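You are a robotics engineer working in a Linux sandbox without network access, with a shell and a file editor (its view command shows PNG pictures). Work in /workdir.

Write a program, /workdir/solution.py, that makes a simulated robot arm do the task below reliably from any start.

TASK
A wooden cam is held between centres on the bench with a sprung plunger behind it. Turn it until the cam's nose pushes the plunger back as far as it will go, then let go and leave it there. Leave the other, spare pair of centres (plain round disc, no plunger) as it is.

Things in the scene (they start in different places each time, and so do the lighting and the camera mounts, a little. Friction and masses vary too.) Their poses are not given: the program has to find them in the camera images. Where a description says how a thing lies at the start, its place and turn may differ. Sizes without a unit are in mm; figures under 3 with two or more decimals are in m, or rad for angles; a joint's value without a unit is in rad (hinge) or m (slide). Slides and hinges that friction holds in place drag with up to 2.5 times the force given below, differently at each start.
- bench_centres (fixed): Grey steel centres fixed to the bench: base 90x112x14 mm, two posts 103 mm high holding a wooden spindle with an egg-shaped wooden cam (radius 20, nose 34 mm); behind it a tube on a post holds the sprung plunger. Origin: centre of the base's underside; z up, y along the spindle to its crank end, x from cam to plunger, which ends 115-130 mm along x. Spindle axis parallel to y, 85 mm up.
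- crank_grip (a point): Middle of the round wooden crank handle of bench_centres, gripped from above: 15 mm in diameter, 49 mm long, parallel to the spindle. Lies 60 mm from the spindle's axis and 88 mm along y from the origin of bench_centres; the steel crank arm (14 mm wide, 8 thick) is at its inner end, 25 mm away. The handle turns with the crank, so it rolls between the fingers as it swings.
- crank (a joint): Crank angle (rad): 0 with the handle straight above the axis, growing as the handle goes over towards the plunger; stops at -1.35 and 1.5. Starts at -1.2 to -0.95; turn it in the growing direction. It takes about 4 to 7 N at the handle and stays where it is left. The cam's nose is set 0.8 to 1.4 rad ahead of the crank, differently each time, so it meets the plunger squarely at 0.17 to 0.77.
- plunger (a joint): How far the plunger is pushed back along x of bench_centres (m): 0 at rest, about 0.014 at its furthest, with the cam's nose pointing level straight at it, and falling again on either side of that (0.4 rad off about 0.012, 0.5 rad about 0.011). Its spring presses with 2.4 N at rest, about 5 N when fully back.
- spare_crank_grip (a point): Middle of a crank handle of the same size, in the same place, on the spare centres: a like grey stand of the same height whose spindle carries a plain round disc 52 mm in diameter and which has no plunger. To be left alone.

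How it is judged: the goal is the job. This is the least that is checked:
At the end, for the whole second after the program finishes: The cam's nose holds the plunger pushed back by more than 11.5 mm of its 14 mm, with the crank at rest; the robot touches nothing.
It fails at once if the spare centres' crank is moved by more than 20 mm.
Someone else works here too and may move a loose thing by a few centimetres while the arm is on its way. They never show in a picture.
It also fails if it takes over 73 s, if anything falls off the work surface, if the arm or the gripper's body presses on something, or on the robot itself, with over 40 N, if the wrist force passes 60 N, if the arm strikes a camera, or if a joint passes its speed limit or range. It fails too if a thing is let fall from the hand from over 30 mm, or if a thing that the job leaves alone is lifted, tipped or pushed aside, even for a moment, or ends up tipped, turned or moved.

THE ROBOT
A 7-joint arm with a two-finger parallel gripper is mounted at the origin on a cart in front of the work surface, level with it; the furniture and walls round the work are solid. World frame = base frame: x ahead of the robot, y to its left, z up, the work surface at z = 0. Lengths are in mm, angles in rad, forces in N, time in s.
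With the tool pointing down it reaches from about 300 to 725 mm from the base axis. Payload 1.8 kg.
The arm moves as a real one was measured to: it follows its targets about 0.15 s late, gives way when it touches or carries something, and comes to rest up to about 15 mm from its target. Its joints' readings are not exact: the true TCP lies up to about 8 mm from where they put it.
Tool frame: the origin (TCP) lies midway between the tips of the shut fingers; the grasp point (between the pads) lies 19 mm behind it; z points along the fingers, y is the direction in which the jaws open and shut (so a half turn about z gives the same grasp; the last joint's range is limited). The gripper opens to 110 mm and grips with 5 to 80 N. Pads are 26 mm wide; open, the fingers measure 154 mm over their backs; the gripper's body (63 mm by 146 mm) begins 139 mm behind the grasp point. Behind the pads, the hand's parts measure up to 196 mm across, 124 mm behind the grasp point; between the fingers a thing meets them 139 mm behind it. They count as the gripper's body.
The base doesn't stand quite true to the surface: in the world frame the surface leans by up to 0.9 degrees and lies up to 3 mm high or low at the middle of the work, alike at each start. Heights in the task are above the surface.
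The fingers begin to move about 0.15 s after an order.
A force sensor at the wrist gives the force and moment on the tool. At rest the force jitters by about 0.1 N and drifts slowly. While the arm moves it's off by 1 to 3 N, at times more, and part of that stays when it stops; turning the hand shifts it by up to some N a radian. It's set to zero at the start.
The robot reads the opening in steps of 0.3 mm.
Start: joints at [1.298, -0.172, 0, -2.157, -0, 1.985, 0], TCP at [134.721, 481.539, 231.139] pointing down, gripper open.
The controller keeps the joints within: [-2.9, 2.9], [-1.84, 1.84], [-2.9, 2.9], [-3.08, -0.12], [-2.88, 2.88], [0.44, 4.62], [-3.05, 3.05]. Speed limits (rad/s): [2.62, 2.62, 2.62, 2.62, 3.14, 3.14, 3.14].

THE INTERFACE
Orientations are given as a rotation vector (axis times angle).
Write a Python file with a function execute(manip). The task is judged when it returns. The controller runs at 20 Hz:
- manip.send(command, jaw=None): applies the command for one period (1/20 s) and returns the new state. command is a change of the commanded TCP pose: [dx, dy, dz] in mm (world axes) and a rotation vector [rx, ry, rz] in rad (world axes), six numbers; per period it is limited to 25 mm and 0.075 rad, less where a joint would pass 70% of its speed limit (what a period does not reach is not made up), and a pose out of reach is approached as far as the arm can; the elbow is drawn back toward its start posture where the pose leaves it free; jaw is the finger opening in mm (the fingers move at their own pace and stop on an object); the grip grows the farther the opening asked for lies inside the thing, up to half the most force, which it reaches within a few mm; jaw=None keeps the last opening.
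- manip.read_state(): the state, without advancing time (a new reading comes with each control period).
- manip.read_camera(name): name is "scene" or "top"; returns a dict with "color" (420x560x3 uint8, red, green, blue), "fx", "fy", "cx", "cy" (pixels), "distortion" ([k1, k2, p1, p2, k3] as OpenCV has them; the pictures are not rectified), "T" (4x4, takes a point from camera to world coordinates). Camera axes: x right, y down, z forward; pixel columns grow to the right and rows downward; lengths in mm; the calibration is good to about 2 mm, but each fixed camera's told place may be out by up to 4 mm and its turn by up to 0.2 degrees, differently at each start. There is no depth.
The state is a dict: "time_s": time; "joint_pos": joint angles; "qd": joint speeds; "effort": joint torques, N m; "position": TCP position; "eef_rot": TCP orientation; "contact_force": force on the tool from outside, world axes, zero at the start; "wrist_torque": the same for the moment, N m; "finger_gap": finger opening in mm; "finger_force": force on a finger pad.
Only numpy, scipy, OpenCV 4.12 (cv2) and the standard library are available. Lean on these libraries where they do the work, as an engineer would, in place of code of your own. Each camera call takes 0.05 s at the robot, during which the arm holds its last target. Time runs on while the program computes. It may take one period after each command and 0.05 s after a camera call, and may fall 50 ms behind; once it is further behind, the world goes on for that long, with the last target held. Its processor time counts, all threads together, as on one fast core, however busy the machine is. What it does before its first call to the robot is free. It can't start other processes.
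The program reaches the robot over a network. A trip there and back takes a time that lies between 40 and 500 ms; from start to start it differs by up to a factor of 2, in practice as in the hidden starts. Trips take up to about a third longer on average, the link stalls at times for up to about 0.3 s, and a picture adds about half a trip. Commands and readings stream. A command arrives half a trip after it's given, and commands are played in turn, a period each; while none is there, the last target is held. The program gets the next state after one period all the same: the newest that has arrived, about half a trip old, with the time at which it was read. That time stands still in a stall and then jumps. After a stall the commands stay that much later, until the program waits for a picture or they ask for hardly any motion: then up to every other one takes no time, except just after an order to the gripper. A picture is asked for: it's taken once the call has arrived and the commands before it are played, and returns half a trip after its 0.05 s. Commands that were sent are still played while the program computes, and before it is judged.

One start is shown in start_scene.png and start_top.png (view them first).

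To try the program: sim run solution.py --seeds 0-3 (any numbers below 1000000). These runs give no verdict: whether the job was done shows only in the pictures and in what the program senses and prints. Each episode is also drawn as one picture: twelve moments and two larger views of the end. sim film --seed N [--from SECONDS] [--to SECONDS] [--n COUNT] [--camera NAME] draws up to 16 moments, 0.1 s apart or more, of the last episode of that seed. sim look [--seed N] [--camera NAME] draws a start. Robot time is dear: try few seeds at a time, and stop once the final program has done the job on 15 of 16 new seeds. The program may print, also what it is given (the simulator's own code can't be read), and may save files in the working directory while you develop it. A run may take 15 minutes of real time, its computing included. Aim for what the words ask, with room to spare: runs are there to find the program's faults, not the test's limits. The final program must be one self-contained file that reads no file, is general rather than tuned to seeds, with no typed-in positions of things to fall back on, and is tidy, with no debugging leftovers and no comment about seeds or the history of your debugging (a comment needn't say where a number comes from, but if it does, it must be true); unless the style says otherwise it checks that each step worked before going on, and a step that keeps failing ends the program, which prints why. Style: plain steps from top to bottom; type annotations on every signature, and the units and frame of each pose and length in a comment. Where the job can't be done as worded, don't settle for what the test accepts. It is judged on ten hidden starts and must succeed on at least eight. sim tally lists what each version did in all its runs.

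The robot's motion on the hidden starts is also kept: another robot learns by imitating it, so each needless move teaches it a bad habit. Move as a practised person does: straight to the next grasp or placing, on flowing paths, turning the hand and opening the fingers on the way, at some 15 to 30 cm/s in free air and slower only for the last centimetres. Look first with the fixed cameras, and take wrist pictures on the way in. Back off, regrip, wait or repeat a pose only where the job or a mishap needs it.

View /workdir/start_scene.png

View /workdir/start_top.png

```bash
cd /workdir; ls -la; sim --help; sim run --help; sim look --help; sim film --help; python3 -V; nproc
```

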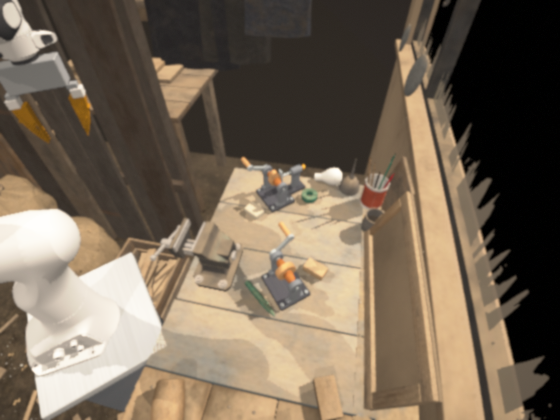

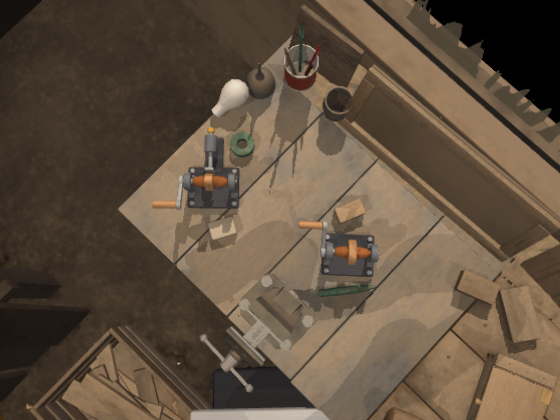

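```text
total 592
drwxr-xr-x  3 agent agent   4096 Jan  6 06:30 .
drwxr-xr-x 23 root  root    4096 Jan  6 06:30 ..
drwxr-xr-x  2 agent agent   4096 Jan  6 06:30 pics
-rw-r--r--  1 agent agent 279904 Jan  1  1970 start_scene.png
-rw-r--r--  1 agent agent 309474 Jan  1  1970 start_top.png
usage: sim [-h] {run,look,film,tally} ...

positional arguments:
  {run,look,film,tally}

options:
  -h, --help            show this help message and exit
usage: sim run [-h] [--seeds SEEDS] [--film] program

positional arguments:
  program

options:
  -h, --help     show this help message and exit
  --seeds SEEDS
  --film
usage: sim look [-h] [--seed SEED] [--camera CAMERA]

options:
  -h, --help       show this help message and exit
  --seed SEED
  --camera CAMERA
usage: sim film [-h] [--seed SEED] [--from START] [--to STOP] [--n N]
                [--camera CAMERA]

options:
  -h, --help       show this help message and exit
  --seed SEED
  --from START
  --to STOP
  --n N
  --camera CAMERA
Python 3.13.15
4
```

```bash
cd /workdir; cat > grab.py <<'E'
import pickle, time, numpy as np, os
def execute(manip):
    d={}
    for n in ("top","scene"):
        d[n]=manip.read_camera(n)
    d['top2']=manip.read_camera('top')
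    d['state']=manip.read_state()
    os.makedirs('data',exist_ok=True)
    k=len(os.listdir('data'))
    import hashlib
    h=hashlib.md5(d['top']['T'].tobytes()).hexdigest()[:6]
    pickle.dump(d,open(f'data/{h}.pkl','wb'))
    print(h)
    for n in ("top","scene"):
        print({k:v for k,v in d[n].items() if k!='color'})
    print(d['state'])
E
time sim run grab.py --seeds 0-1; ls pics data; sim look --seed 2; sim tally
```

```text
seed 0: ran (2.47 s)
  peaks (forces smoothed over 0.04 s; joint_speed as a share of its limit): {'wrist_N': 0.07, 'joint_speed': 0.0}
  printed:
    4a01cd
    {'fx': 654.7255905495128, 'fy': 654.7255905495128, 'cx': 277.8377899244989, 'cy': 205.2773735637982, 'distortion': array([0.08404826, 0.        , 0.        , 0.        , 0.        ]), 'T': array([[ 3.98749559e-03, -9.86975908e-01,  1.60818707e-01,
             3.54970768e+02],
           [-9.99947984e-01, -5.44516533e-03, -8.62436243e-03,
             7.48038096e+00],
           [ 9.38772239e-03, -1.60775953e-01, -9.86946282e-01,
             1.40503616e+03],
           [ 0.00000000e+00,  0.00000000e+00,  0.00000000e+00,
             1.00000000e+00]])}
    {'fx': 300.0555390067096, 'fy': 300.0555390067096, 'cx': 278.58580664922283, 'cy': 211.9883401935456, 'distortion': array([-0.05674058,  0.        ,  0.        ,  0.        ,  0.        ]), 'T': array([[ 8.19740970e-01, -4.40522325e-01,  3.66012053e-01,
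             2.34144007e+02],
           [-5.72662089e-01, -6.20271561e-01,  5.36023622e-01,
            -4.80364967e+02],
           [-9.10350500e-03, -6.49001751e-01, -7.60732446e-01,
             7.41064435e+02],
           [ 0.00000000e+00,  0.00000000e+00,  0.00000000e+00,
             1.00000000e+00]])}
    {'time_s': 1.05, 'joint_pos': array([ 1.29800076e+00, -1.67632053e-01, -2.84094248e-07, -2.15592501e+00,
           -8.09388278e-08,  1.98535181e+00, -3.32354072e-07]), 'qd': array([-3.04385000e-04, -2.74154699e-05,  6.73995209e-05,  1.00056651e-03,
           -1.70550928e-04, -2.50236799e-04, -2.95203210e-05]), 'effort': array([  0.30596195, -27.80131213,   0.21085912,  25.59430424,
             0.76210285,   2.73279437,  -0.0636638 ]), 'position': array([134.72956628, 481.5717276 , 229.49019516]), 'eef_rot': array([ 2.50145228,  1.89767262, -0.00367855]), 'contact_force': array([-0.15334251, -0.21659162, -0.1288835 ]), 'wrist_torque': array([-0.00209567, -0.00030042,  0.01196435]), 'finger_force': 0.0, 'finger_gap': 110.55}
seed 1: ran (2.45 s)
  peaks (forces smoothed over 0.04 s; joint_speed as a share of its limit): {'wrist_N': 0.07, 'joint_speed': 0.0}
  printed:
    5895a8
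    {'fx': 654.7255905495128, 'fy': 654.7255905495128, 'cx': 277.8377899244989, 'cy': 205.2773735637982, 'distortion': array([0.08404826, 0.        , 0.        , 0.        , 0.        ]), 'T': array([[-1.93326975e-02, -9.90476453e-01,  1.36318168e-01,
             3.57248981e+02],
           [-9.99736136e-01,  1.74589070e-02, -1.49280172e-02,
            -3.98528868e+00],
           [ 1.24058833e-02, -1.36570797e-01, -9.90552629e-01,
             1.40224402e+03],
           [ 0.00000000e+00,  0.00000000e+00,  0.00000000e+00,
             1.00000000e+00]])}
    {'fx': 300.0555390067096, 'fy': 300.0555390067096, 'cx': 278.58580664922283, 'cy': 211.9883401935456, 'distortion': array([-0.05674058,  0.        ,  0.        ,  0.        ,  0.        ]), 'T': array([[ 8.17478734e-01, -4.28597235e-01,  3.84750478e-01,
             2.49403915e+02],
           [-5.75868487e-01, -6.20056288e-01,  5.32828007e-01,
            -4.62531816e+02],
           [ 1.01983428e-02, -6.57141240e-01, -7.53698471e-01,
             7.45675816e+02],
           [ 0.00000000e+00,  0.00000000e+00,  0.00000000e+00,
             1.00000000e+00]])}
    {'time_s': 1.0417, 'joint_pos': array([ 1.29799859e+00, -1.67631866e-01, -1.06122690e-06, -2.15592319e+00,
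            1.77567306e-06,  1.98535035e+00,  4.56008365e-07]), 'qd': array([-0.00043618, -0.00057888, -0.00024947, -0.001289  ,  0.0001465 ,
            0.00014355, -0.00042436]), 'effort': array([  0.30562422, -27.79171535,   0.21482765,  25.59888769,
             0.76629943,   2.73381363,  -0.0672323 ]), 'position': array([134.73052959, 481.57172423, 229.49083644]), 'eef_rot': array([ 2.50145777,  1.89766798, -0.00368006]), 'contact_force': array([-0.10548367, -0.17101495, -0.10848241]), 'wrist_torque': array([0.00211811, 0.00374044, 0.00447144]), 'finger_force': 0.0, 'finger_gap': 110.55}
2 run
data:
4a01cd.pkl
5895a8.pkl

pics:
picture: /workdir/pics/look_1.png
version 1, grab.py: 2 runs, on seeds 0-1; peak wrist force 0 N, highest fall 0 mm, largest shift of a thing to be left alone 0 mm
The program as it stands hasn't run.

real	0m25.069s
user	0m0.048s
sys	0m0.020s
```

```bash
cd /workdir; sed -i '/for n in ("top","scene"):$/{x;s/^/x/;/xx/{x;N;d};x}' grab.py; sed -i "s/    print(d\['state'\])//" grab.py; cat grab.py; sim run grab.py --seeds 2-11 | grep -A1 -E "^seed|printed" | grep -v -E "peaks|printed|--"; ls data pics
```

View /workdir/pics/look_1.png

```text
import pickle, time, numpy as np, os
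def execute(manip):
    d={}
    for n in ("top","scene"):
        d[n]=manip.read_camera(n)
    d['top2']=manip.read_camera('top')
    d['state']=manip.read_state()
    os.makedirs('data',exist_ok=True)
    k=len(os.listdir('data'))
    import hashlib
    h=hashlib.md5(d['top']['T'].tobytes()).hexdigest()[:6]
    pickle.dump(d,open(f'data/{h}.pkl','wb'))
    print(h)

seed 2: ran (2.65 s)
    d02db0
seed 3: ran (2.13 s)
    f44f64
seed 4: ran (2.73 s)
    39d0f6
seed 5: ran (2.1 s)
    764172
seed 6: ran (2.35 s)
    f42ec8
seed 7: ran (2.45 s)
    a79754
seed 8: ran (2.42 s)
    d16d5f
seed 9: ran (2.11 s)
    f6877c
seed 10: ran (2.21 s)
    188d66
seed 11: ran (2.21 s)
    578f12
data:
188d66.pkl
39d0f6.pkl
4a01cd.pkl
578f12.pkl
5895a8.pkl
764172.pkl
a79754.pkl
d02db0.pkl
d16d5f.pkl
f42ec8.pkl
f44f64.pkl
f6877c.pkl

pics:
look_1.png
```

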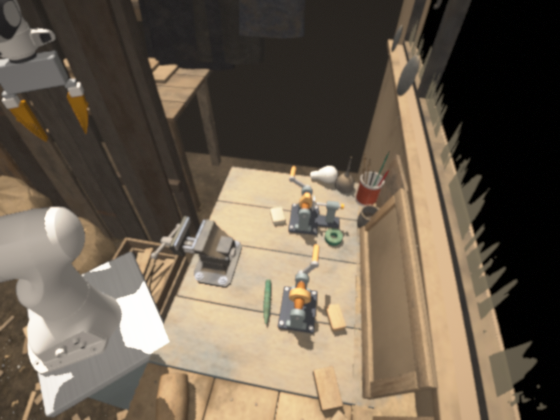

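```bash
cd /workdir; i=0; for h in 4a01cd 5895a8 d02db0 f44f64 39d0f6 764172 f42ec8 a79754 d16d5f f6877c 188d66 578f12; do mv data/$h.pkl data/s$i.pkl; i=$((i+1)); done
cat > mont.py <<'E'
import pickle,cv2,numpy as np
for cam,(x0,y0,x1,y1),s in (('top',(110,80,450,370),1.5),('scene',(190,130,400,360),2.3)):
    ims=[]
    for i in range(12):
        d=pickle.load(open(f'data/s{i}.pkl','rb'))
        im=cv2.resize(d[cam]['color'][y0:y1,x0:x1,::-1],None,fx=s,fy=s,interpolation=cv2.INTER_CUBIC)
        cv2.putText(im,str(i),(5,20),0,.7,(0,255,255),2);ims.append(im)
    cv2.imwrite(f'pics/m_{cam}.png',np.vstack([np.hstack(ims[r*4:r*4+4]) for r in range(3)]))
E
python3 mont.py
```

View /workdir/pics/m_top.png

View /workdir/pics/m_scene.png

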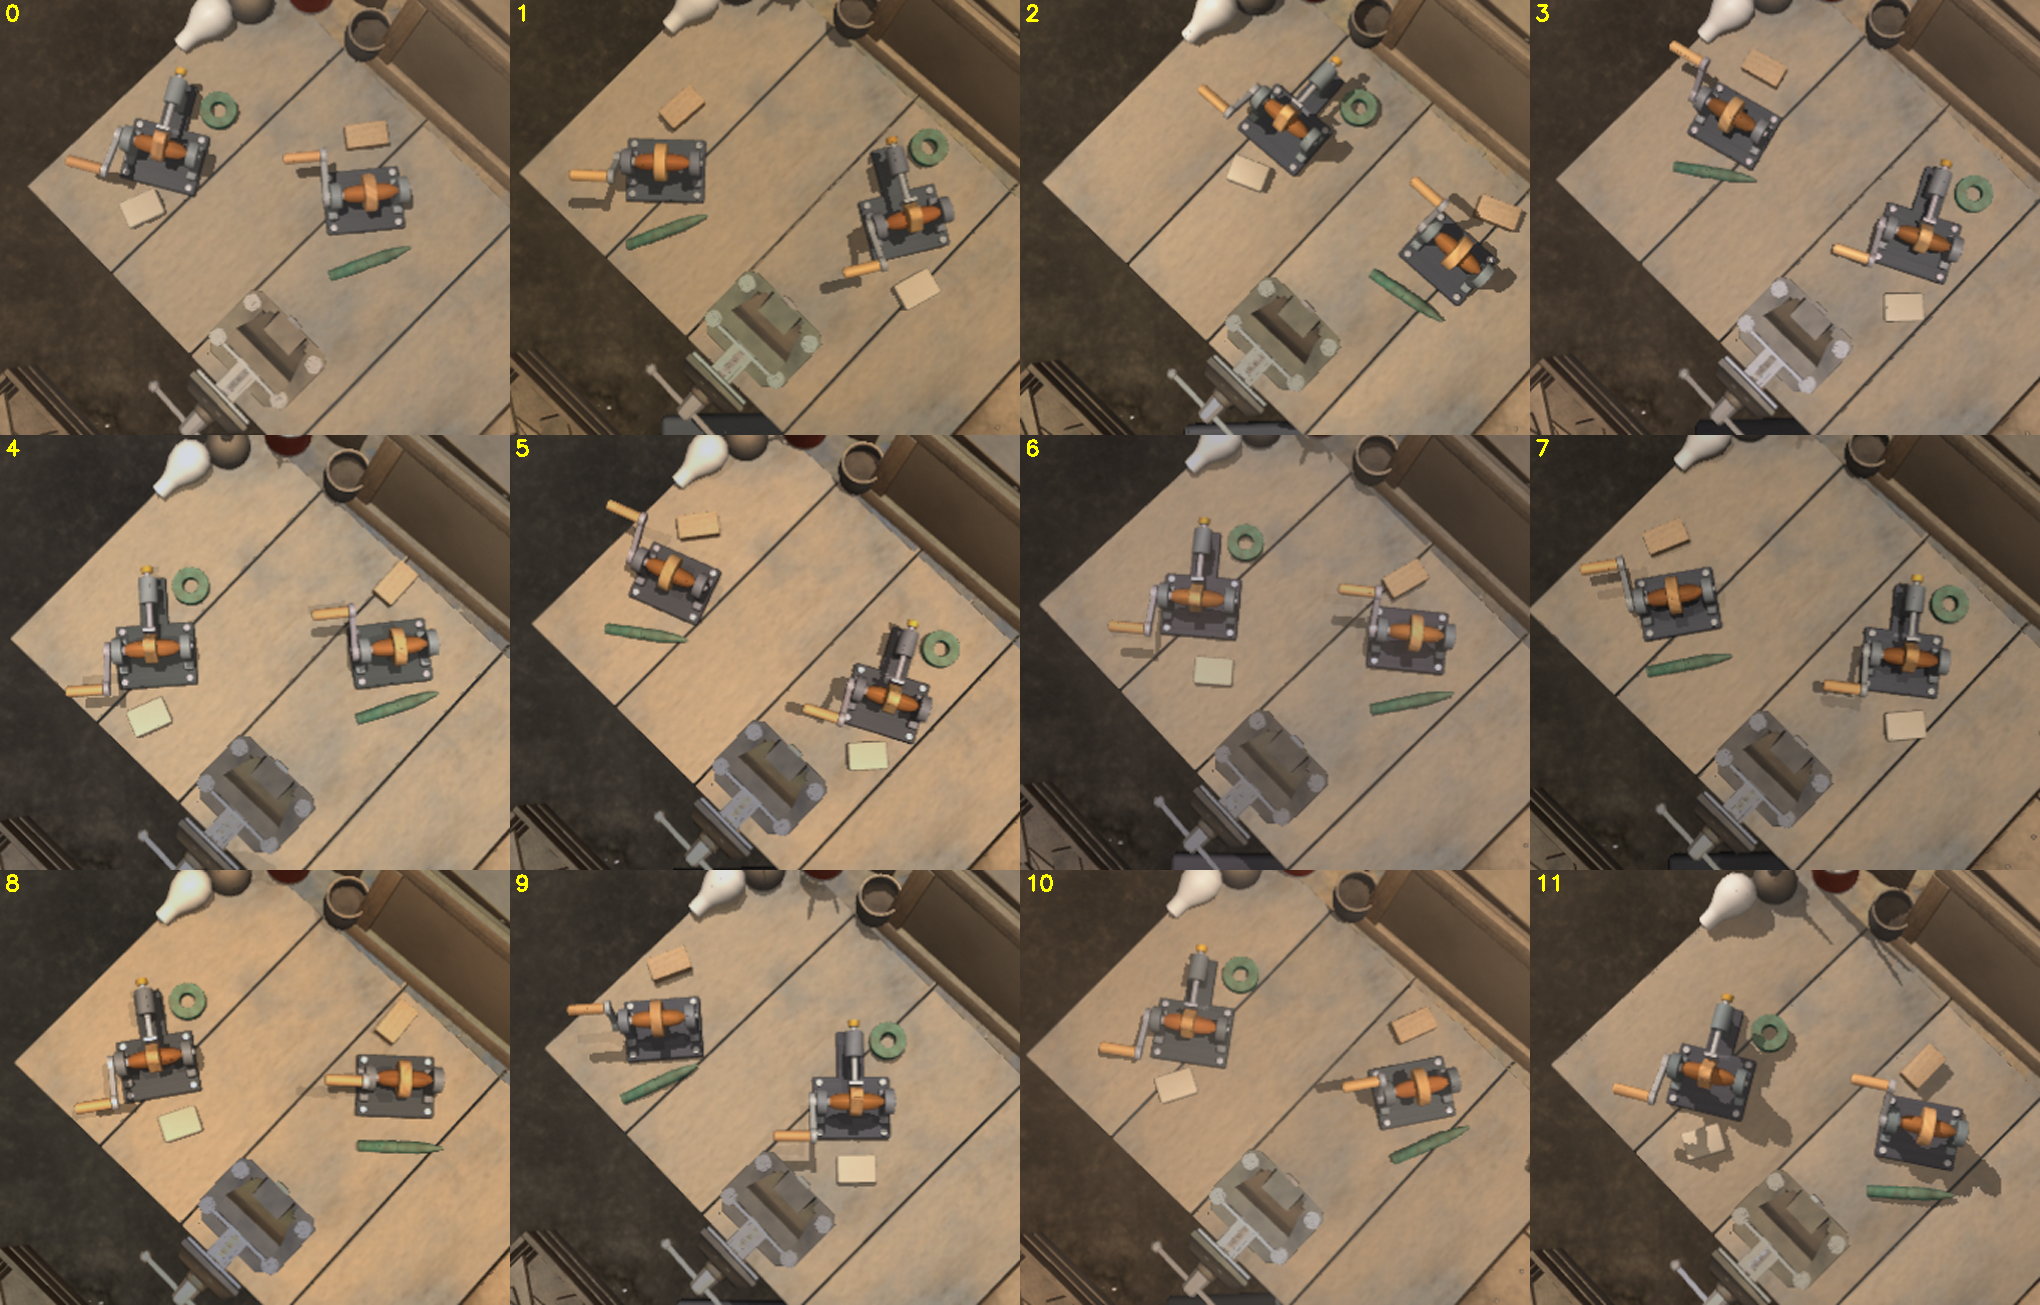

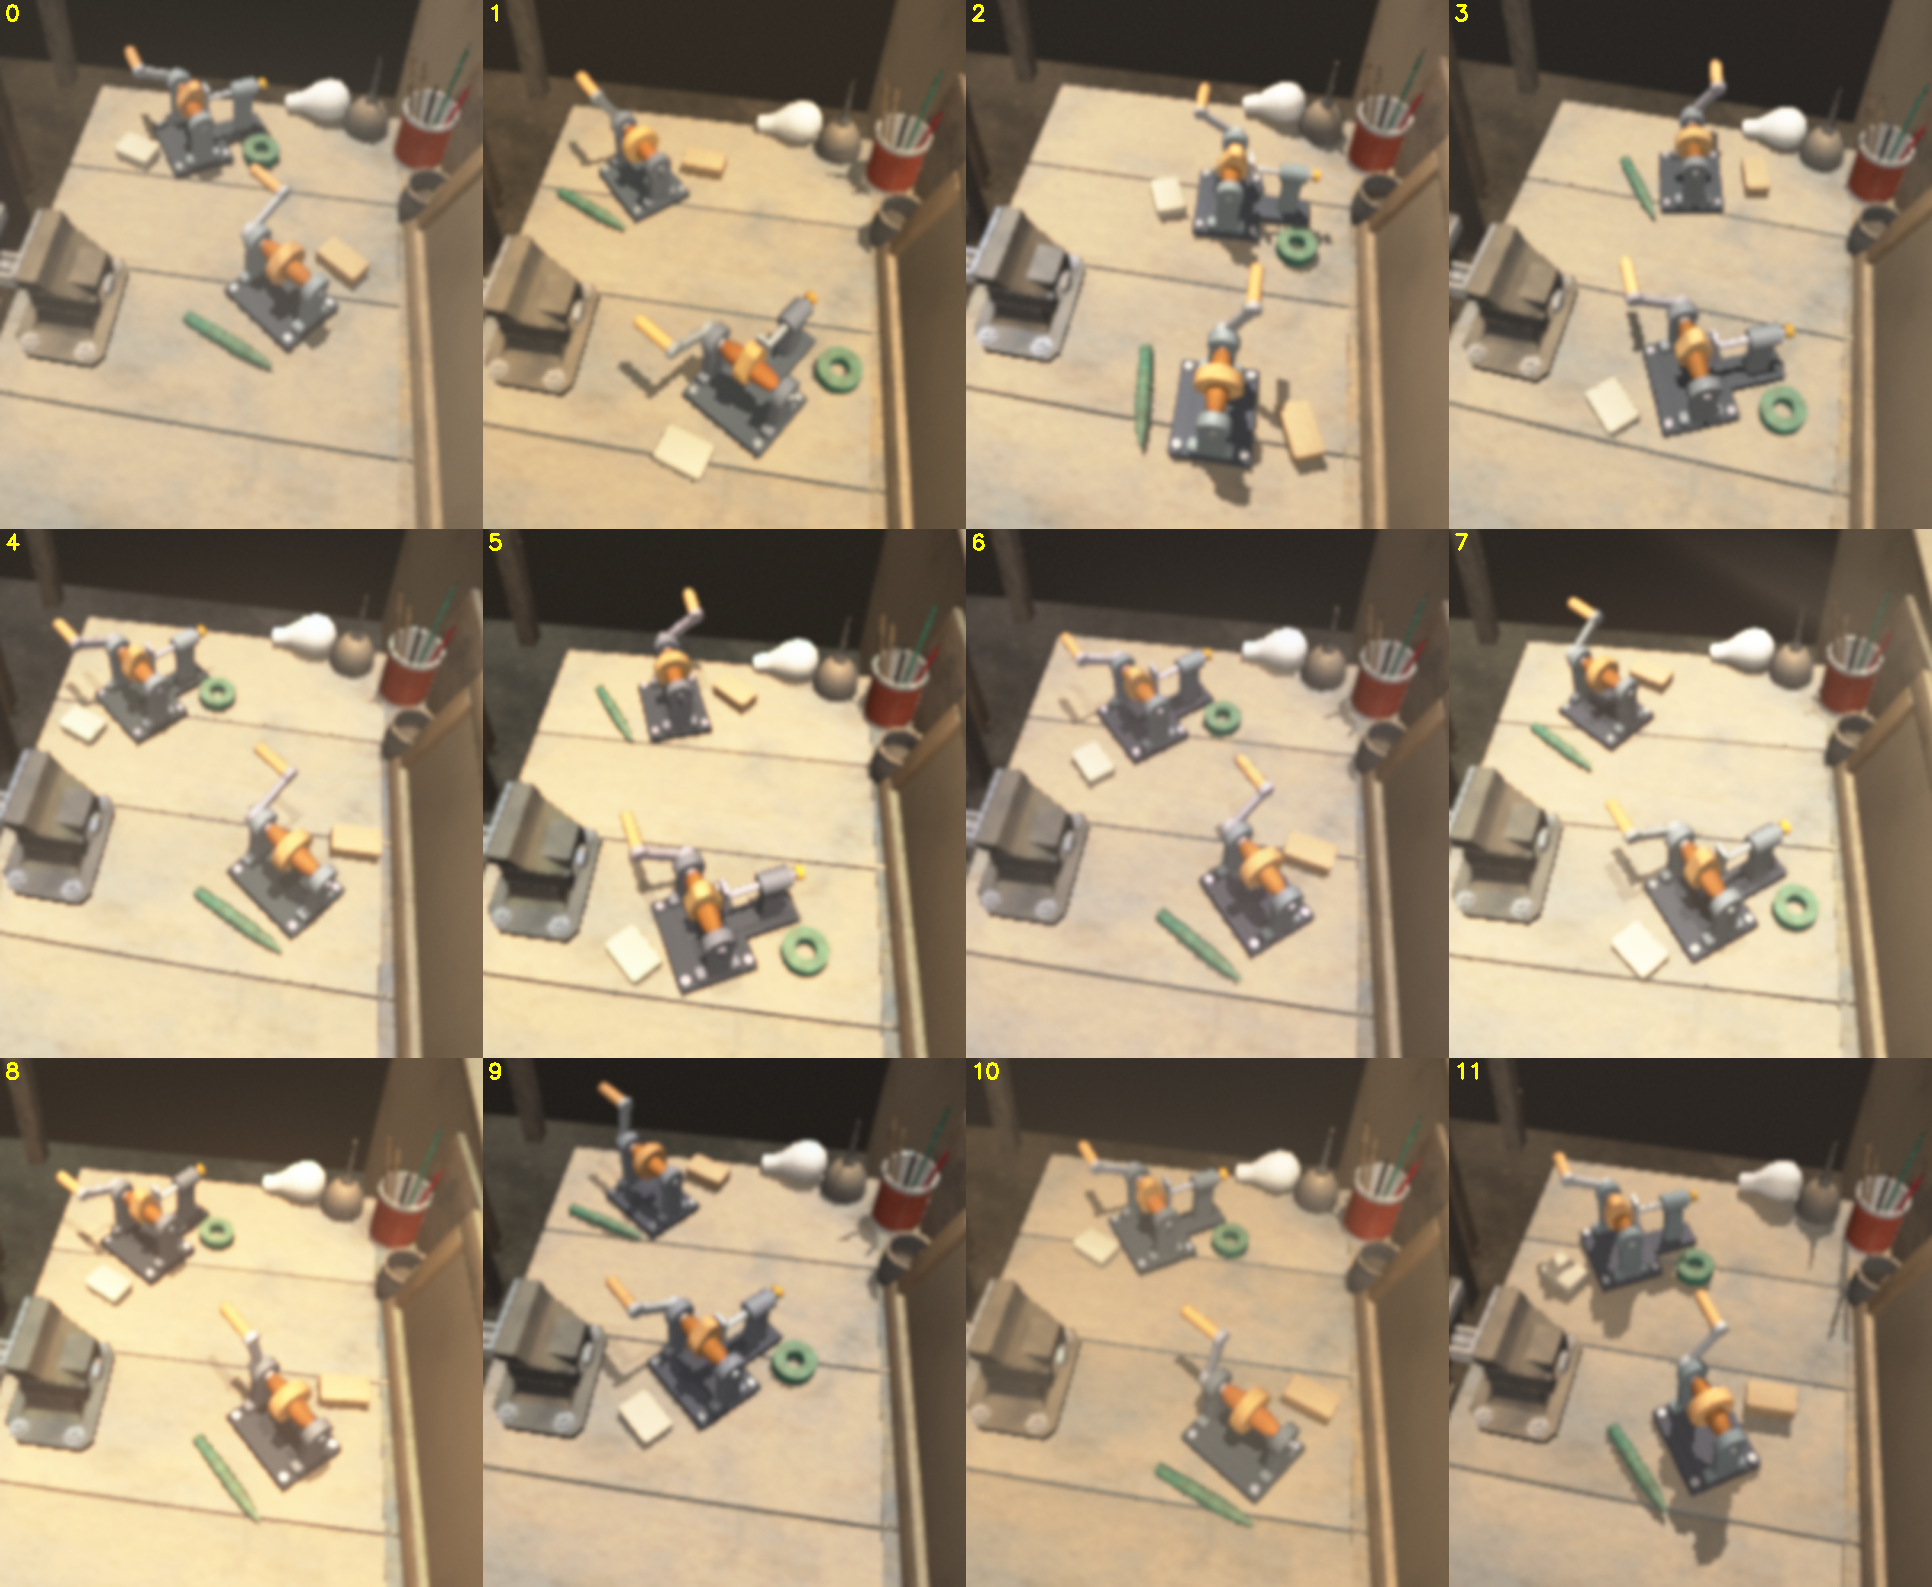

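```bash
cd /workdir; cat > zoom.py <<'E'
import pickle,cv2,numpy as np
c={0:(160,145),1:(915-510,218),2:(1285-1020,120),3:(1922-1530,240),4:(150,650-435),5:(893-510,700-435),6:(1197-1020,597-435),7:(1910-1530,658-435),8:(153,1058-870),9:(856-510,1102-870),10:(1188-1020,1023-870),11:(1710-1530,1075-870)}
ims=[]
for i in (0,1,2,4,9,10):
    d=pickle.load(open(f'data/s{i}.pkl','rb'))
    x=int(c[i][0]/1.5+110);y=int(c[i][1]/1.5+80)
    ims.append(cv2.resize(d['top']['color'][y-65:y+45,x-70:x+40,::-1],None,fx=6,fy=6,interpolation=cv2.INTER_CUBIC))
    print(np.abs(d['top']['color'].astype(float)-d['top2']['color']).mean())
cv2.imwrite('pics/z.png',np.vstack([np.hstack(ims[:3]),np.hstack(ims[3:])]))
E
python3 zoom.py
```

View /workdir/pics/z.png

```text
0.49860827664399093
0.5161522108843537
0.5139540816326531
0.5249589002267574
0.5222066326530612
0.4943409863945578
```

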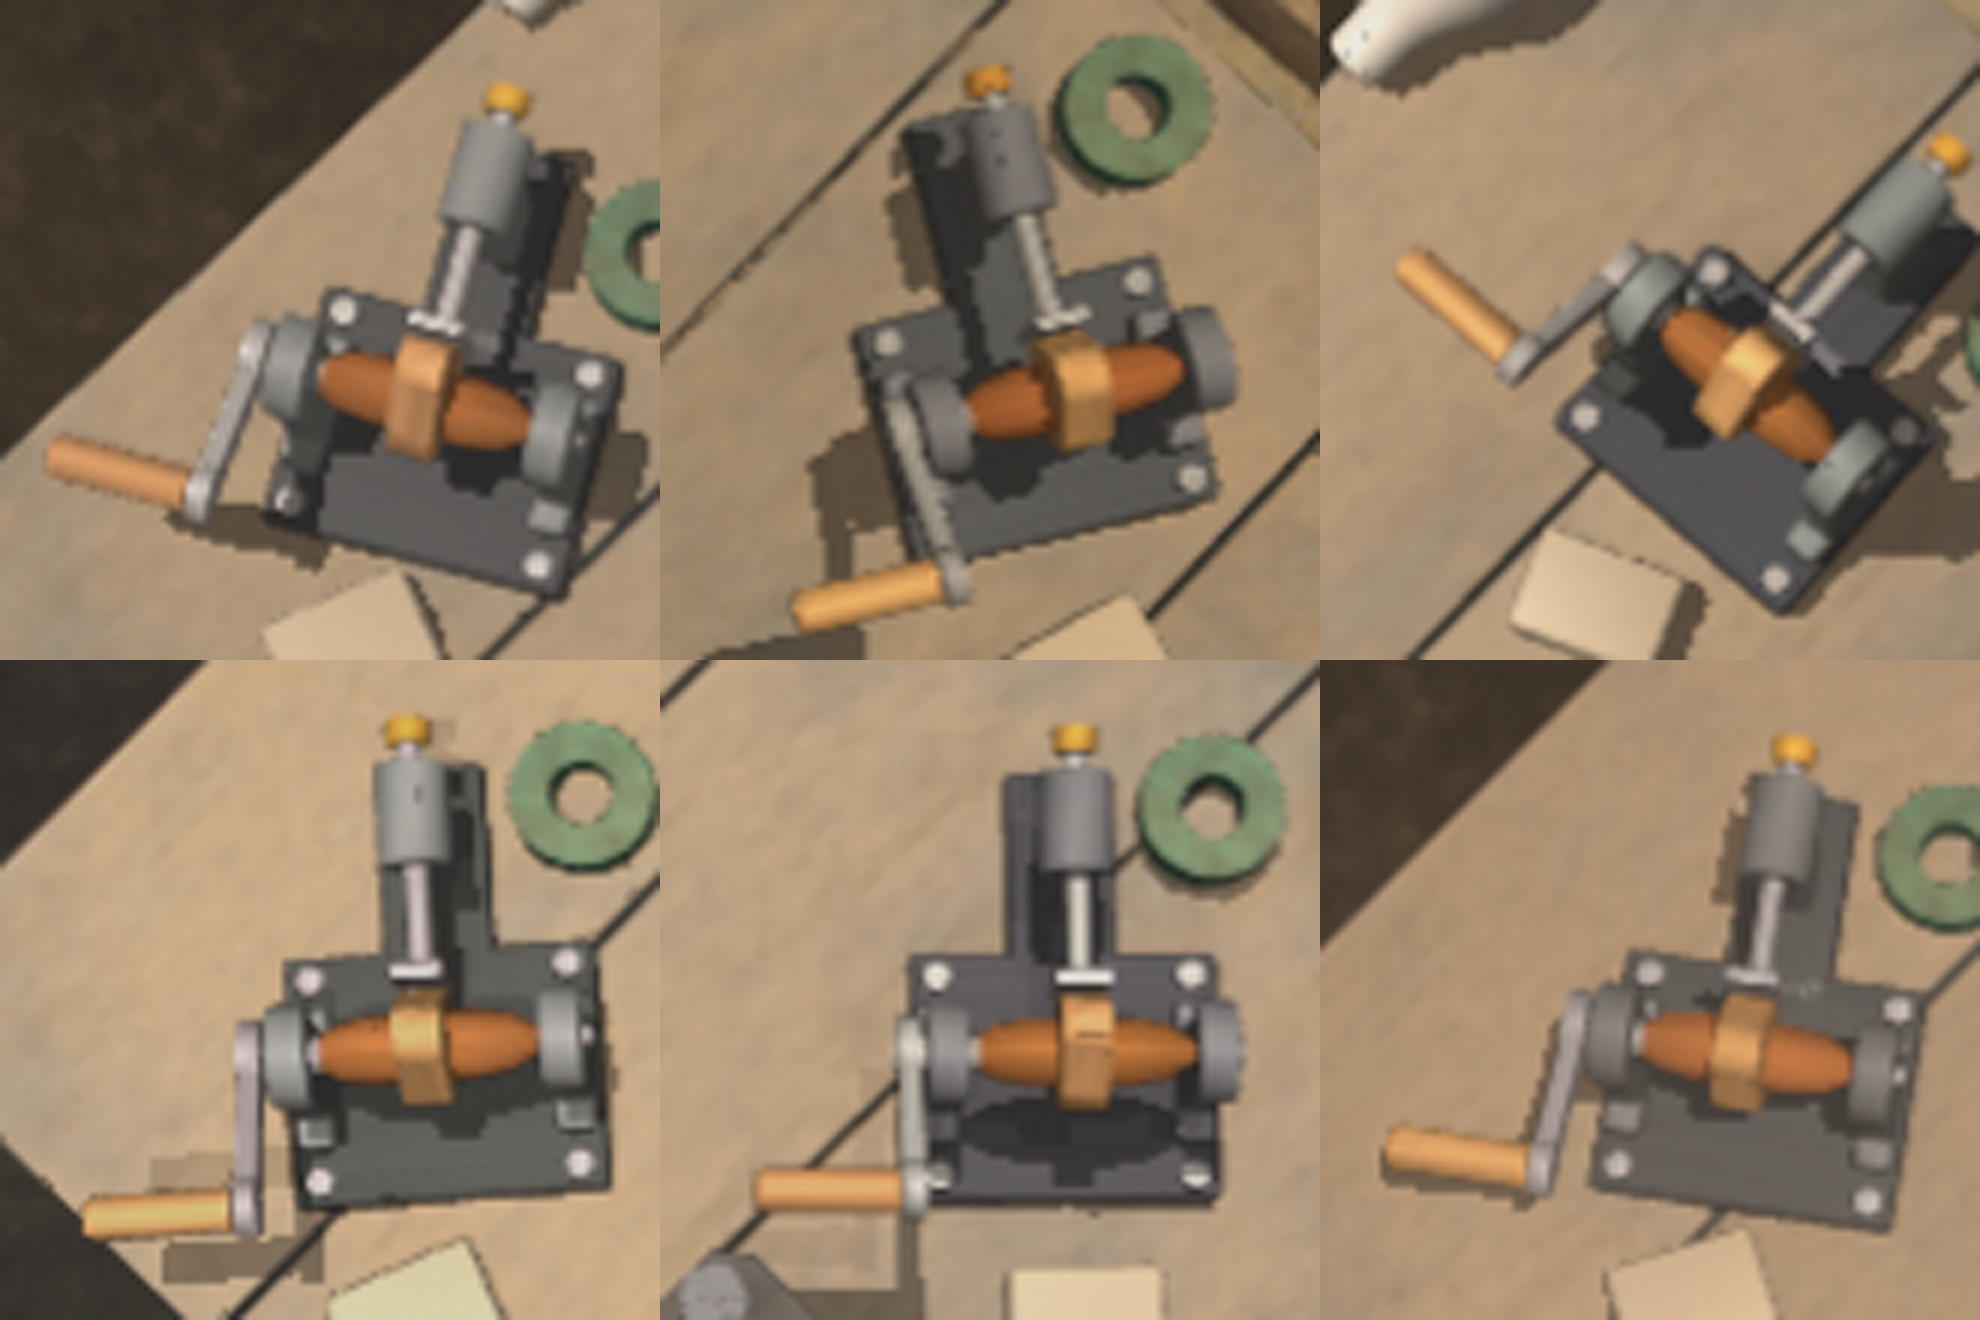

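```bash
cd /workdir; cat > col.py <<'E'
import pickle,cv2,numpy as np
ims=[];ims2=[]
for i in range(12):
    d=pickle.load(open(f'data/s{i}.pkl','rb'))
    c=d['top']['color'].astype(np.float32)+8
    rb=np.log(c[...,0]/c[...,2]);rg=np.log(c[...,0]/c[...,1])
    print(i,np.median(rb[150:300,200:400]),np.median(rg[150:300,200:400]))
    rb-=np.median(rb[150:300,200:400])
    ims.append(cv2.applyColorMap(np.clip((rb+.3)/1.4*255,0,255).astype(np.uint8),cv2.COLORMAP_TURBO))
cv2.imwrite('pics/c.png',np.vstack([np.hstack(ims[r*4:r*4+4]) for r in range(3)]))
E
python3 col.py; time sim look --seed 100 --camera top; python3 -c "
import cv2;print(cv2.imread('/workdir/pics/look_2.png').shape)"
```

View /workdir/pics/c.png

```text
0 0.31918076 0.13434805
1 0.39136052 0.15607935
2 0.33986786 0.14265628
3 0.2908617 0.13268639
4 0.32657114 0.13497548
5 0.3829923 0.16430308
6 0.27598605 0.1275612
7 0.30609268 0.13167782
8 0.42918164 0.1793409
9 0.3302417 0.13926205
10 0.35110384 0.15503758
11 0.30748472 0.13601172
picture: /workdir/pics/look_2.png
(420, 560, 3)

real	0m8.158s
user	0m0.054s
sys	0m0.036s
```

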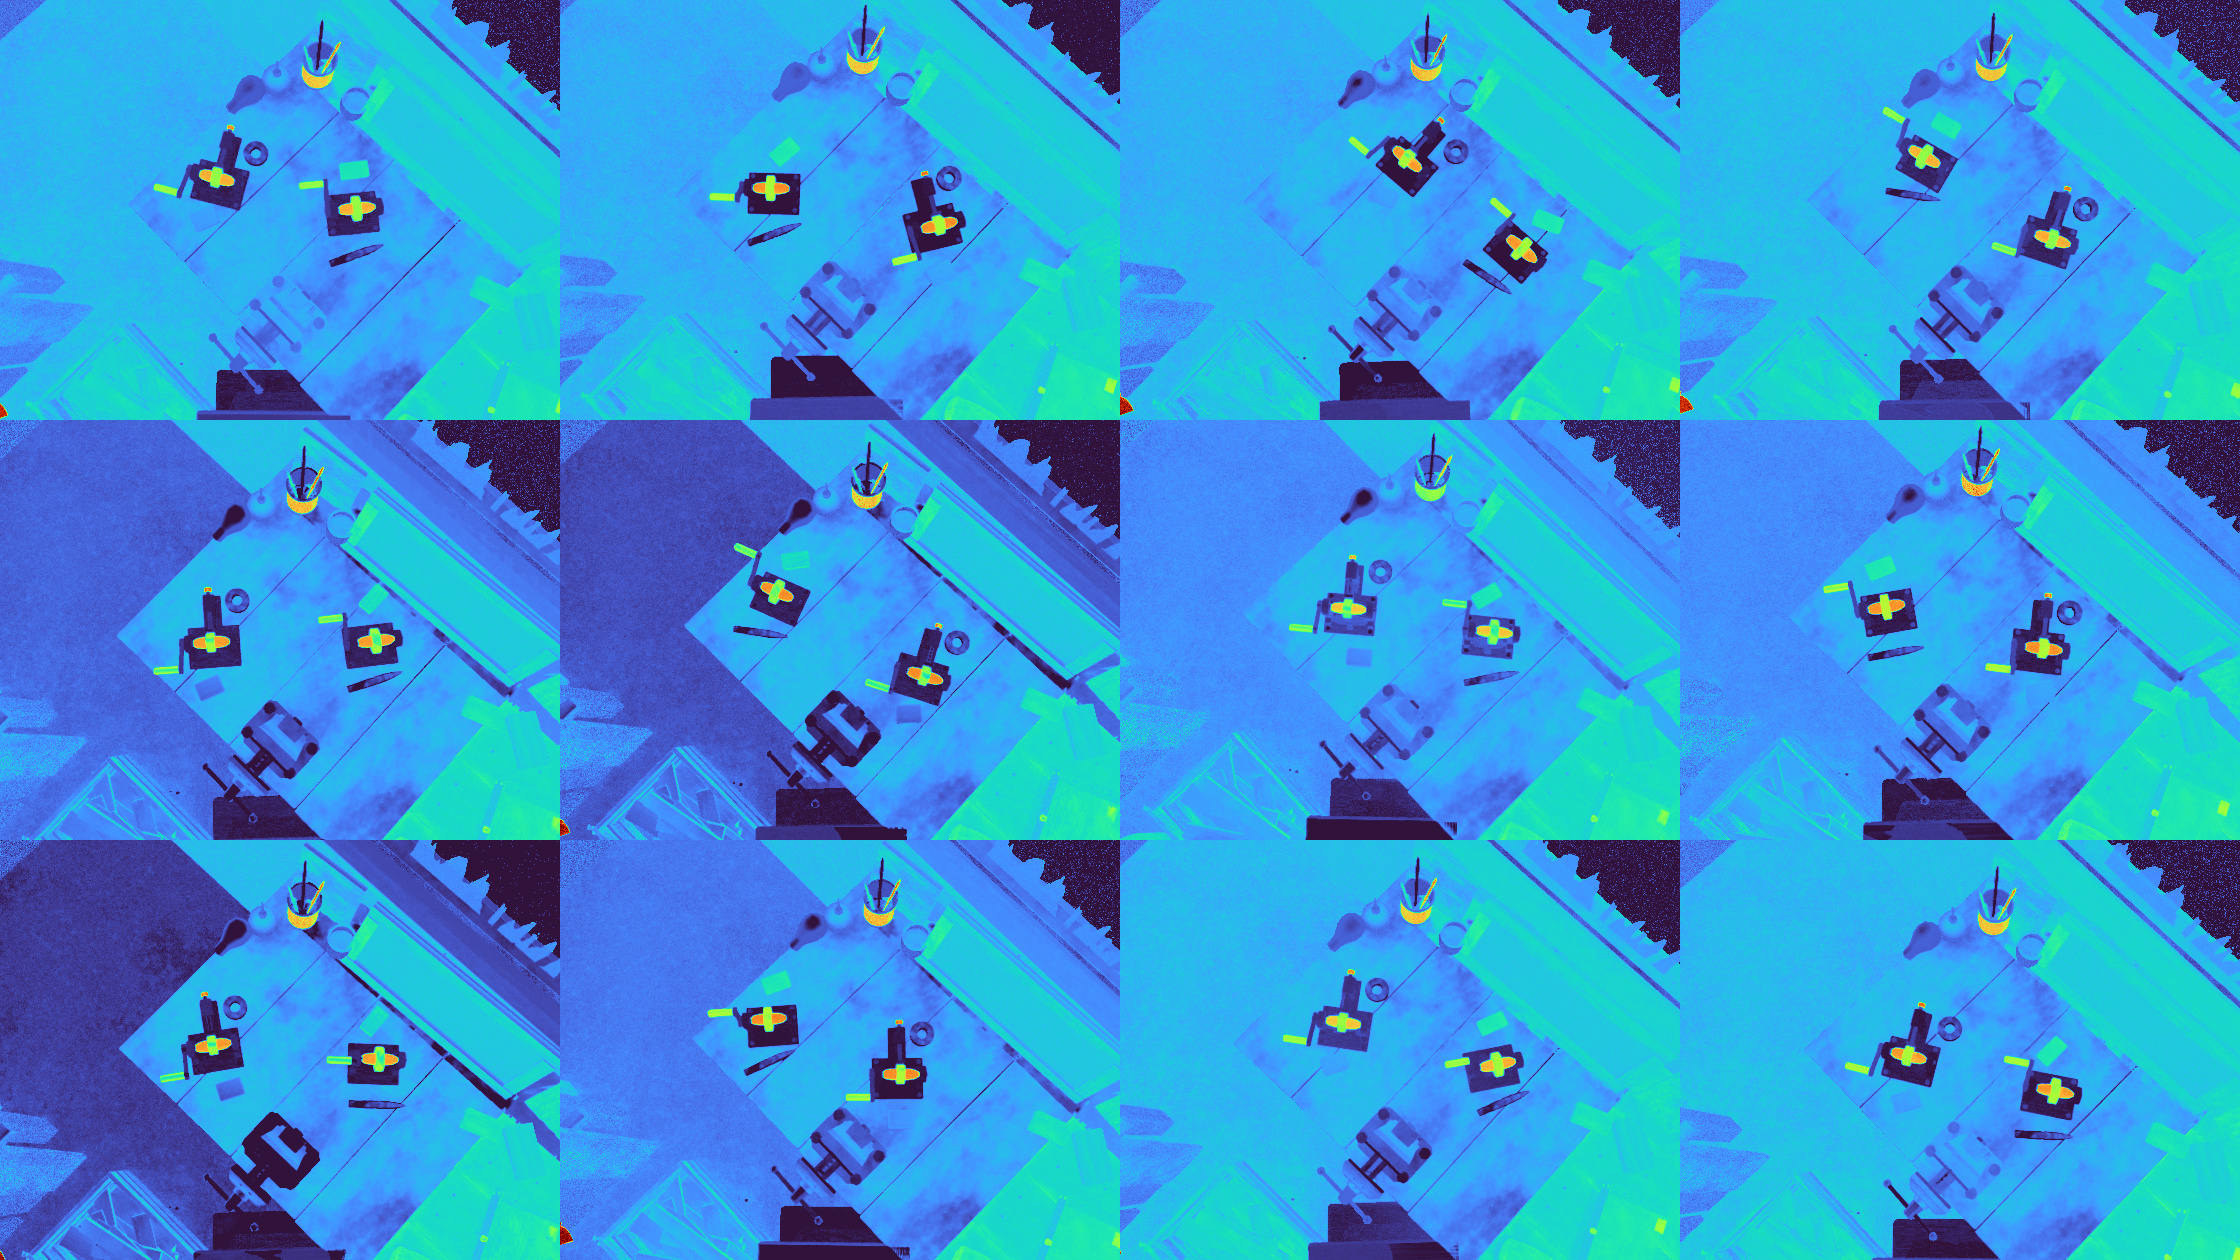

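```bash
cd /workdir; cat > perc.py <<'E'
from dataclasses import dataclass
import cv2
import numpy as np
from scipy.optimize import brentq

AXIS_HEIGHT=85.0; CRANK_RADIUS=60.0; HANDLE_Y=88.0; KNOB_X=110.
def warmth(picture):
    rgb = picture["color"].astype(np.float32) + 8.0
    ratio = np.log(rgb[..., 0] / rgb[..., 2])
    rows, cols = ratio.shape
    return ratio - np.median(ratio[rows // 3:2 * rows // 3, cols // 3:2 * cols // 3])
def intr(p): return np.array([[p["fx"],0,p["cx"]],[0,p["fy"],p["cy"]],[0,0,1.]])
def lift(p,px,h):
    n=cv2.undistortPoints(np.asarray(px,float).reshape(-1,1,2),intr(p),p["distortion"]).reshape(-1,2)
    r=np.c_[n,np.ones(len(n))]@p["T"][:3,:3].T; e=p["T"][:3,3]
    return e+r*((h-e[2])/r[:,2:])
def proj(p,pts):
    c=(np.reshape(pts,(-1,3))-p["T"][:3,3])@p["T"][:3,:3]
    return cv2.projectPoints(c,np.zeros(3),np.zeros(3),intr(p),p["distortion"])[0].reshape(np.shape(pts)[:-1]+(2,))
def blobs(p,w,th,h):
    n,lab,st,_=cv2.connectedComponentsWithStats((w>th).astype(np.uint8))
    out=[]
    for i in range(1,n):
        if not 8<=st[i,4]<=900: continue
        x,y,a,b,_=st[i]
        r,c=np.nonzero(lab[y:y+b,x:x+a]==i)
        P=lift(p,np.c_[c+x,r+y],h)
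        ev,V=np.linalg.eigh(np.cov(P[:,:2].T))
        out.append((P.mean(0),np.sqrt(12*ev[::-1]),V[:,1],st[i,4],np.percentile(w[r+y,c+x],75)))
    return out
if __name__=="__main__":
    import pickle
    np.set_printoptions(precision=2,suppress=True)
    for i in range(12):
        p=pickle.load(open(f'data/s{i}.pkl','rb'))['top'];w=warmth(p)
        print(i)
        for b in blobs(p,w,.3,85):
            if b[4]>.38: print('  ',*b)
E
python3 perc.py
```

```text
0
   [ 890.13 -115.85   85.  ] [75.69  5.5 ] [-0.87  0.49] 86 0.71021956
   [839.08 -82.69  85.  ] [63.78 32.03] [0.17 0.99] 335 0.61407864
   [734.29  95.6   85.  ] [14.6  9.2] [0.34 0.94] 29 0.72224814
   [627.93 122.57  85.  ] [62.74 29.28] [0.26 0.96] 423 0.6529778
   [602.55 226.61  85.  ] [47.58 12.9 ] [0.26 0.96] 145 0.3806541
   [ 565.1  -164.01   85.  ] [59.81 35.58] [-0.12  0.99] 468 0.6553405
   [171.08 516.28  85.  ] [22.96 12.24] [-0.95 -0.32] 77 0.9739407
1
   [ 884.75 -110.93   85.  ] [73.73  5.36] [-0.88  0.48] 84 0.66581714
   [832.89 -78.65  85.  ] [63.07 31.96] [0.15 0.99] 335 0.60708624
   [ 602.04 -201.31   85.  ] [14.74  8.35] [-0.31  0.95] 29 0.7779759
   [576.96 112.37  85.  ] [58.95 36.18] [0.04 1.  ] 461 0.70603764
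   [560.55 210.96  85.  ] [48.93 13.29] [0.07 1.  ] 155 0.41605422
   [ 495.43 -226.93   85.  ] [63.12 28.15] [-0.22  0.98] 432 0.7053869
   [ 427.35 -155.08   85.  ] [48.17 13.65] [-0.21  0.98] 166 0.41530526
2
   [ 895.   -116.05   85.  ] [66.69  5.56] [-0.88  0.47] 70 0.7863839
   [839.7  -82.91  85.  ] [63.42 32.3 ] [0.14 0.99] 327 0.633428
   [ 733.96 -112.57   85.  ] [15.52  9.18] [-0.71 -0.7 ] 29 0.7810638
   [683.86  62.65  85.  ] [47.32 13.08] [0.68 0.73] 136 0.39676154
   [652.   -38.08  85.  ] [63.3  29.05] [0.67 0.74] 389 0.68349266
   [ 543.87 -228.69   85.  ] [49.53 13.87] [0.7  0.71] 160 0.40046388
   [ 456.79 -267.2    85.  ] [60.89 36.29] [0.69 0.72] 481 0.68536437
   [174.99 524.92  85.  ] [31.63 20.92] [-0.91 -0.42] 171 1.038893
3
   [ 888.63 -118.4    85.  ] [71.35  5.61] [-0.88  0.48] 80 0.7053443
   [836.29 -86.84  85.  ] [62.89 31.77] [0.14 0.99] 313 0.6077852
   [656.2  54.1  85. ] [58.7  35.66] [0.52 0.85] 436 0.6290208
   [ 584.59 -242.14   85.  ] [14.61  8.73] [0.34 0.94] 28 0.7525843
   [ 479.58 -207.11   85.  ] [63.69 27.44] [0.31 0.95] 412 0.6422353
   [168.21 519.19  85.  ] [31.9  20.66] [-0.89 -0.45] 167 0.9713807
4
   [ 883.55 -116.54   85.  ] [71.95  5.72] [-0.88  0.48] 82 0.7558028
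   [829.92 -83.48  85.  ] [62.61 30.08] [0.15 0.99] 321 0.6428023
   [655.08 114.83  85.  ] [16.18  9.41] [0.03 1.  ] 34 0.7929657
   [ 538.34 -223.23   85.  ] [64.64 38.06] [-0.09  1.  ] 407 0.6878646
   [544.84 109.36  85.  ] [64.08 28.65] [-0.05  1.  ] 387 0.6859922
   [491.71 201.99  85.  ] [49.35 16.84] [-0.09  1.  ] 91 0.38695726
5
   [ 885.98 -116.19   85.  ] [73.71  5.48] [-0.88  0.48] 74 0.70556974
   [833.41 -84.33  85.  ] [62.33 31.72] [0.13 0.99] 319 0.6168721
   [635.38 107.79  85.  ] [61.68 36.53] [0.44 0.9 ] 409 0.70556974
   [ 558.07 -228.42   85.  ] [14.69  8.79] [0.35 0.94] 28 0.6922307
   [ 453.45 -195.01   85.  ] [66.68 28.93] [0.31 0.95] 366 0.71260023
   [173.06 517.96  85.  ] [26.97 15.05] [-0.93 -0.36] 107 1.0488646
6
   [ 893.76 -117.75   85.  ] [65.42  5.17] [-0.89  0.46] 66 0.60926104
   [692.5   73.98  85.  ] [14.55  8.68] [0.09 1.  ] 27 0.6439967
   [583.6   78.89  85.  ] [68.19 24.7 ] [0.06 1.  ] 307 0.585628
   [ 539.61 -224.09   85.  ] [66.63 35.47] [0.09 1.  ] 350 0.59347135
7
   [ 889.19 -114.02   85.  ] [76.17  6.08] [-0.87  0.49] 95 0.75298125
   [838.16 -81.26  85.  ] [62.48 31.47] [0.16 0.99] 335 0.66951555
   [627.84 206.93  85.  ] [48.19 14.12] [-0.16  0.99] 165 0.42350614
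   [ 608.14 -224.95   85.  ] [15.22  9.36] [0.13 0.99] 32 0.7377796
   [587.81 106.15  85.  ] [60.04 36.65] [-0.15  0.99] 481 0.7056205
   [ 498.91 -210.72   85.  ] [63.35 28.49] [0.13 0.99] 434 0.7088269
   [ 460.5  -118.41   85.  ] [48.6  14.15] [0.13 0.99] 170 0.42946243
   [ 184.29 -547.51   85.  ] [25.29 17.81] [-0.92  0.38] 125 0.38183343
8
   [ 888.22 -117.24   85.  ] [72.43  5.75] [-0.88  0.48] 79 0.738712
   [834.4  -83.87  85.  ] [62.54 31.86] [0.15 0.99] 328 0.62117374
   [676.8  125.16  85.  ] [14.88  8.92] [-0.2   0.98] 29 0.7527851
   [567.8  108.27  85.  ] [65.56 29.64] [-0.14  0.99] 375 0.69460034
   [ 529.65 -233.4    85.  ] [65.68 38.05] [0.05 1.  ] 384 0.68768656
   [ 525.14 -148.35   85.  ] [49.79  4.97] [0.08 1.  ] 55 0.38292035
   [498.59 191.14  85.  ] [48.12  3.53] [-0.11  0.99] 40 0.38411993
   [169.36 511.68  85.  ] [15.59  6.68] [-0.92 -0.39] 28 1.0691985
9
   [ 897.85 -116.82   85.  ] [64.68  5.51] [-0.88  0.47] 67 0.7406472
   [840.37 -83.49  85.  ] [62.55 32.45] [0.12 0.99] 329 0.6374843
   [616.28 145.16  85.  ] [58.22 36.79] [-0.07  1.  ] 440 0.7230926
   [628.62 246.92  85.  ] [48.78 14.85] [-0.08  1.  ] 165 0.41214538
   [ 612.57 -128.39   85.  ] [14.35  8.24] [0.05 1.  ] 27 0.7629036
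   [ 502.54 -131.21   85.  ] [62.19 28.69] [-0.03  1.  ] 410 0.71947193
   [454.58 -43.65  85.  ] [49.35 13.01] [0. 1.] 151 0.4141357
   [180.91 525.44  85.  ] [34.63 19.64] [-0.9  -0.43] 176 1.0864832
10
   [ 888.42 -114.55   85.  ] [73.52  5.67] [-0.88  0.48] 81 0.71847427
   [835.77 -81.97  85.  ] [62.88 31.49] [0.13 0.99] 313 0.6192622
   [715.12  57.35  85.  ] [15.7   9.44] [0.22 0.98] 32 0.7371218
   [606.8   76.07  85.  ] [62.3 28. ] [0.18 0.98] 391 0.59180844
   [573.3  176.88  85.  ] [47.74 14.06] [0.19 0.98] 155 0.38985083
   [ 510.26 -242.61   85.  ] [60.48 35.64] [-0.19  0.98] 462 0.6413456
   [ 515.47 -158.93   85.  ] [49.12 13.89] [-0.16  0.99] 159 0.39424086
   [ 181.47 -545.11   85.  ] [25.87 17.5 ] [-0.93  0.37] 121 0.3804993
11
   [ 885.66 -118.28   85.  ] [65.61  5.25] [-0.88  0.48] 70 0.7034837
   [829.31 -84.37  85.  ] [63.25 32.78] [0.13 0.99] 341 0.6282644
   [658.01  61.41  85.  ] [15.63  9.25] [0.32 0.95] 33 0.7912648
   [550.92  86.93  85.  ] [61.69 28.81] [0.23 0.97] 419 0.67705464
   [ 542.42 -133.23   85.  ] [49.96 13.08] [0.18 0.98] 157 0.40943542
   [525.19 189.51  85.  ] [47.64 13.41] [0.23 0.97] 156 0.41004995
   [ 482.55 -209.63   85.  ] [58.65 36.51] [0.16 0.99] 481 0.6792308
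```

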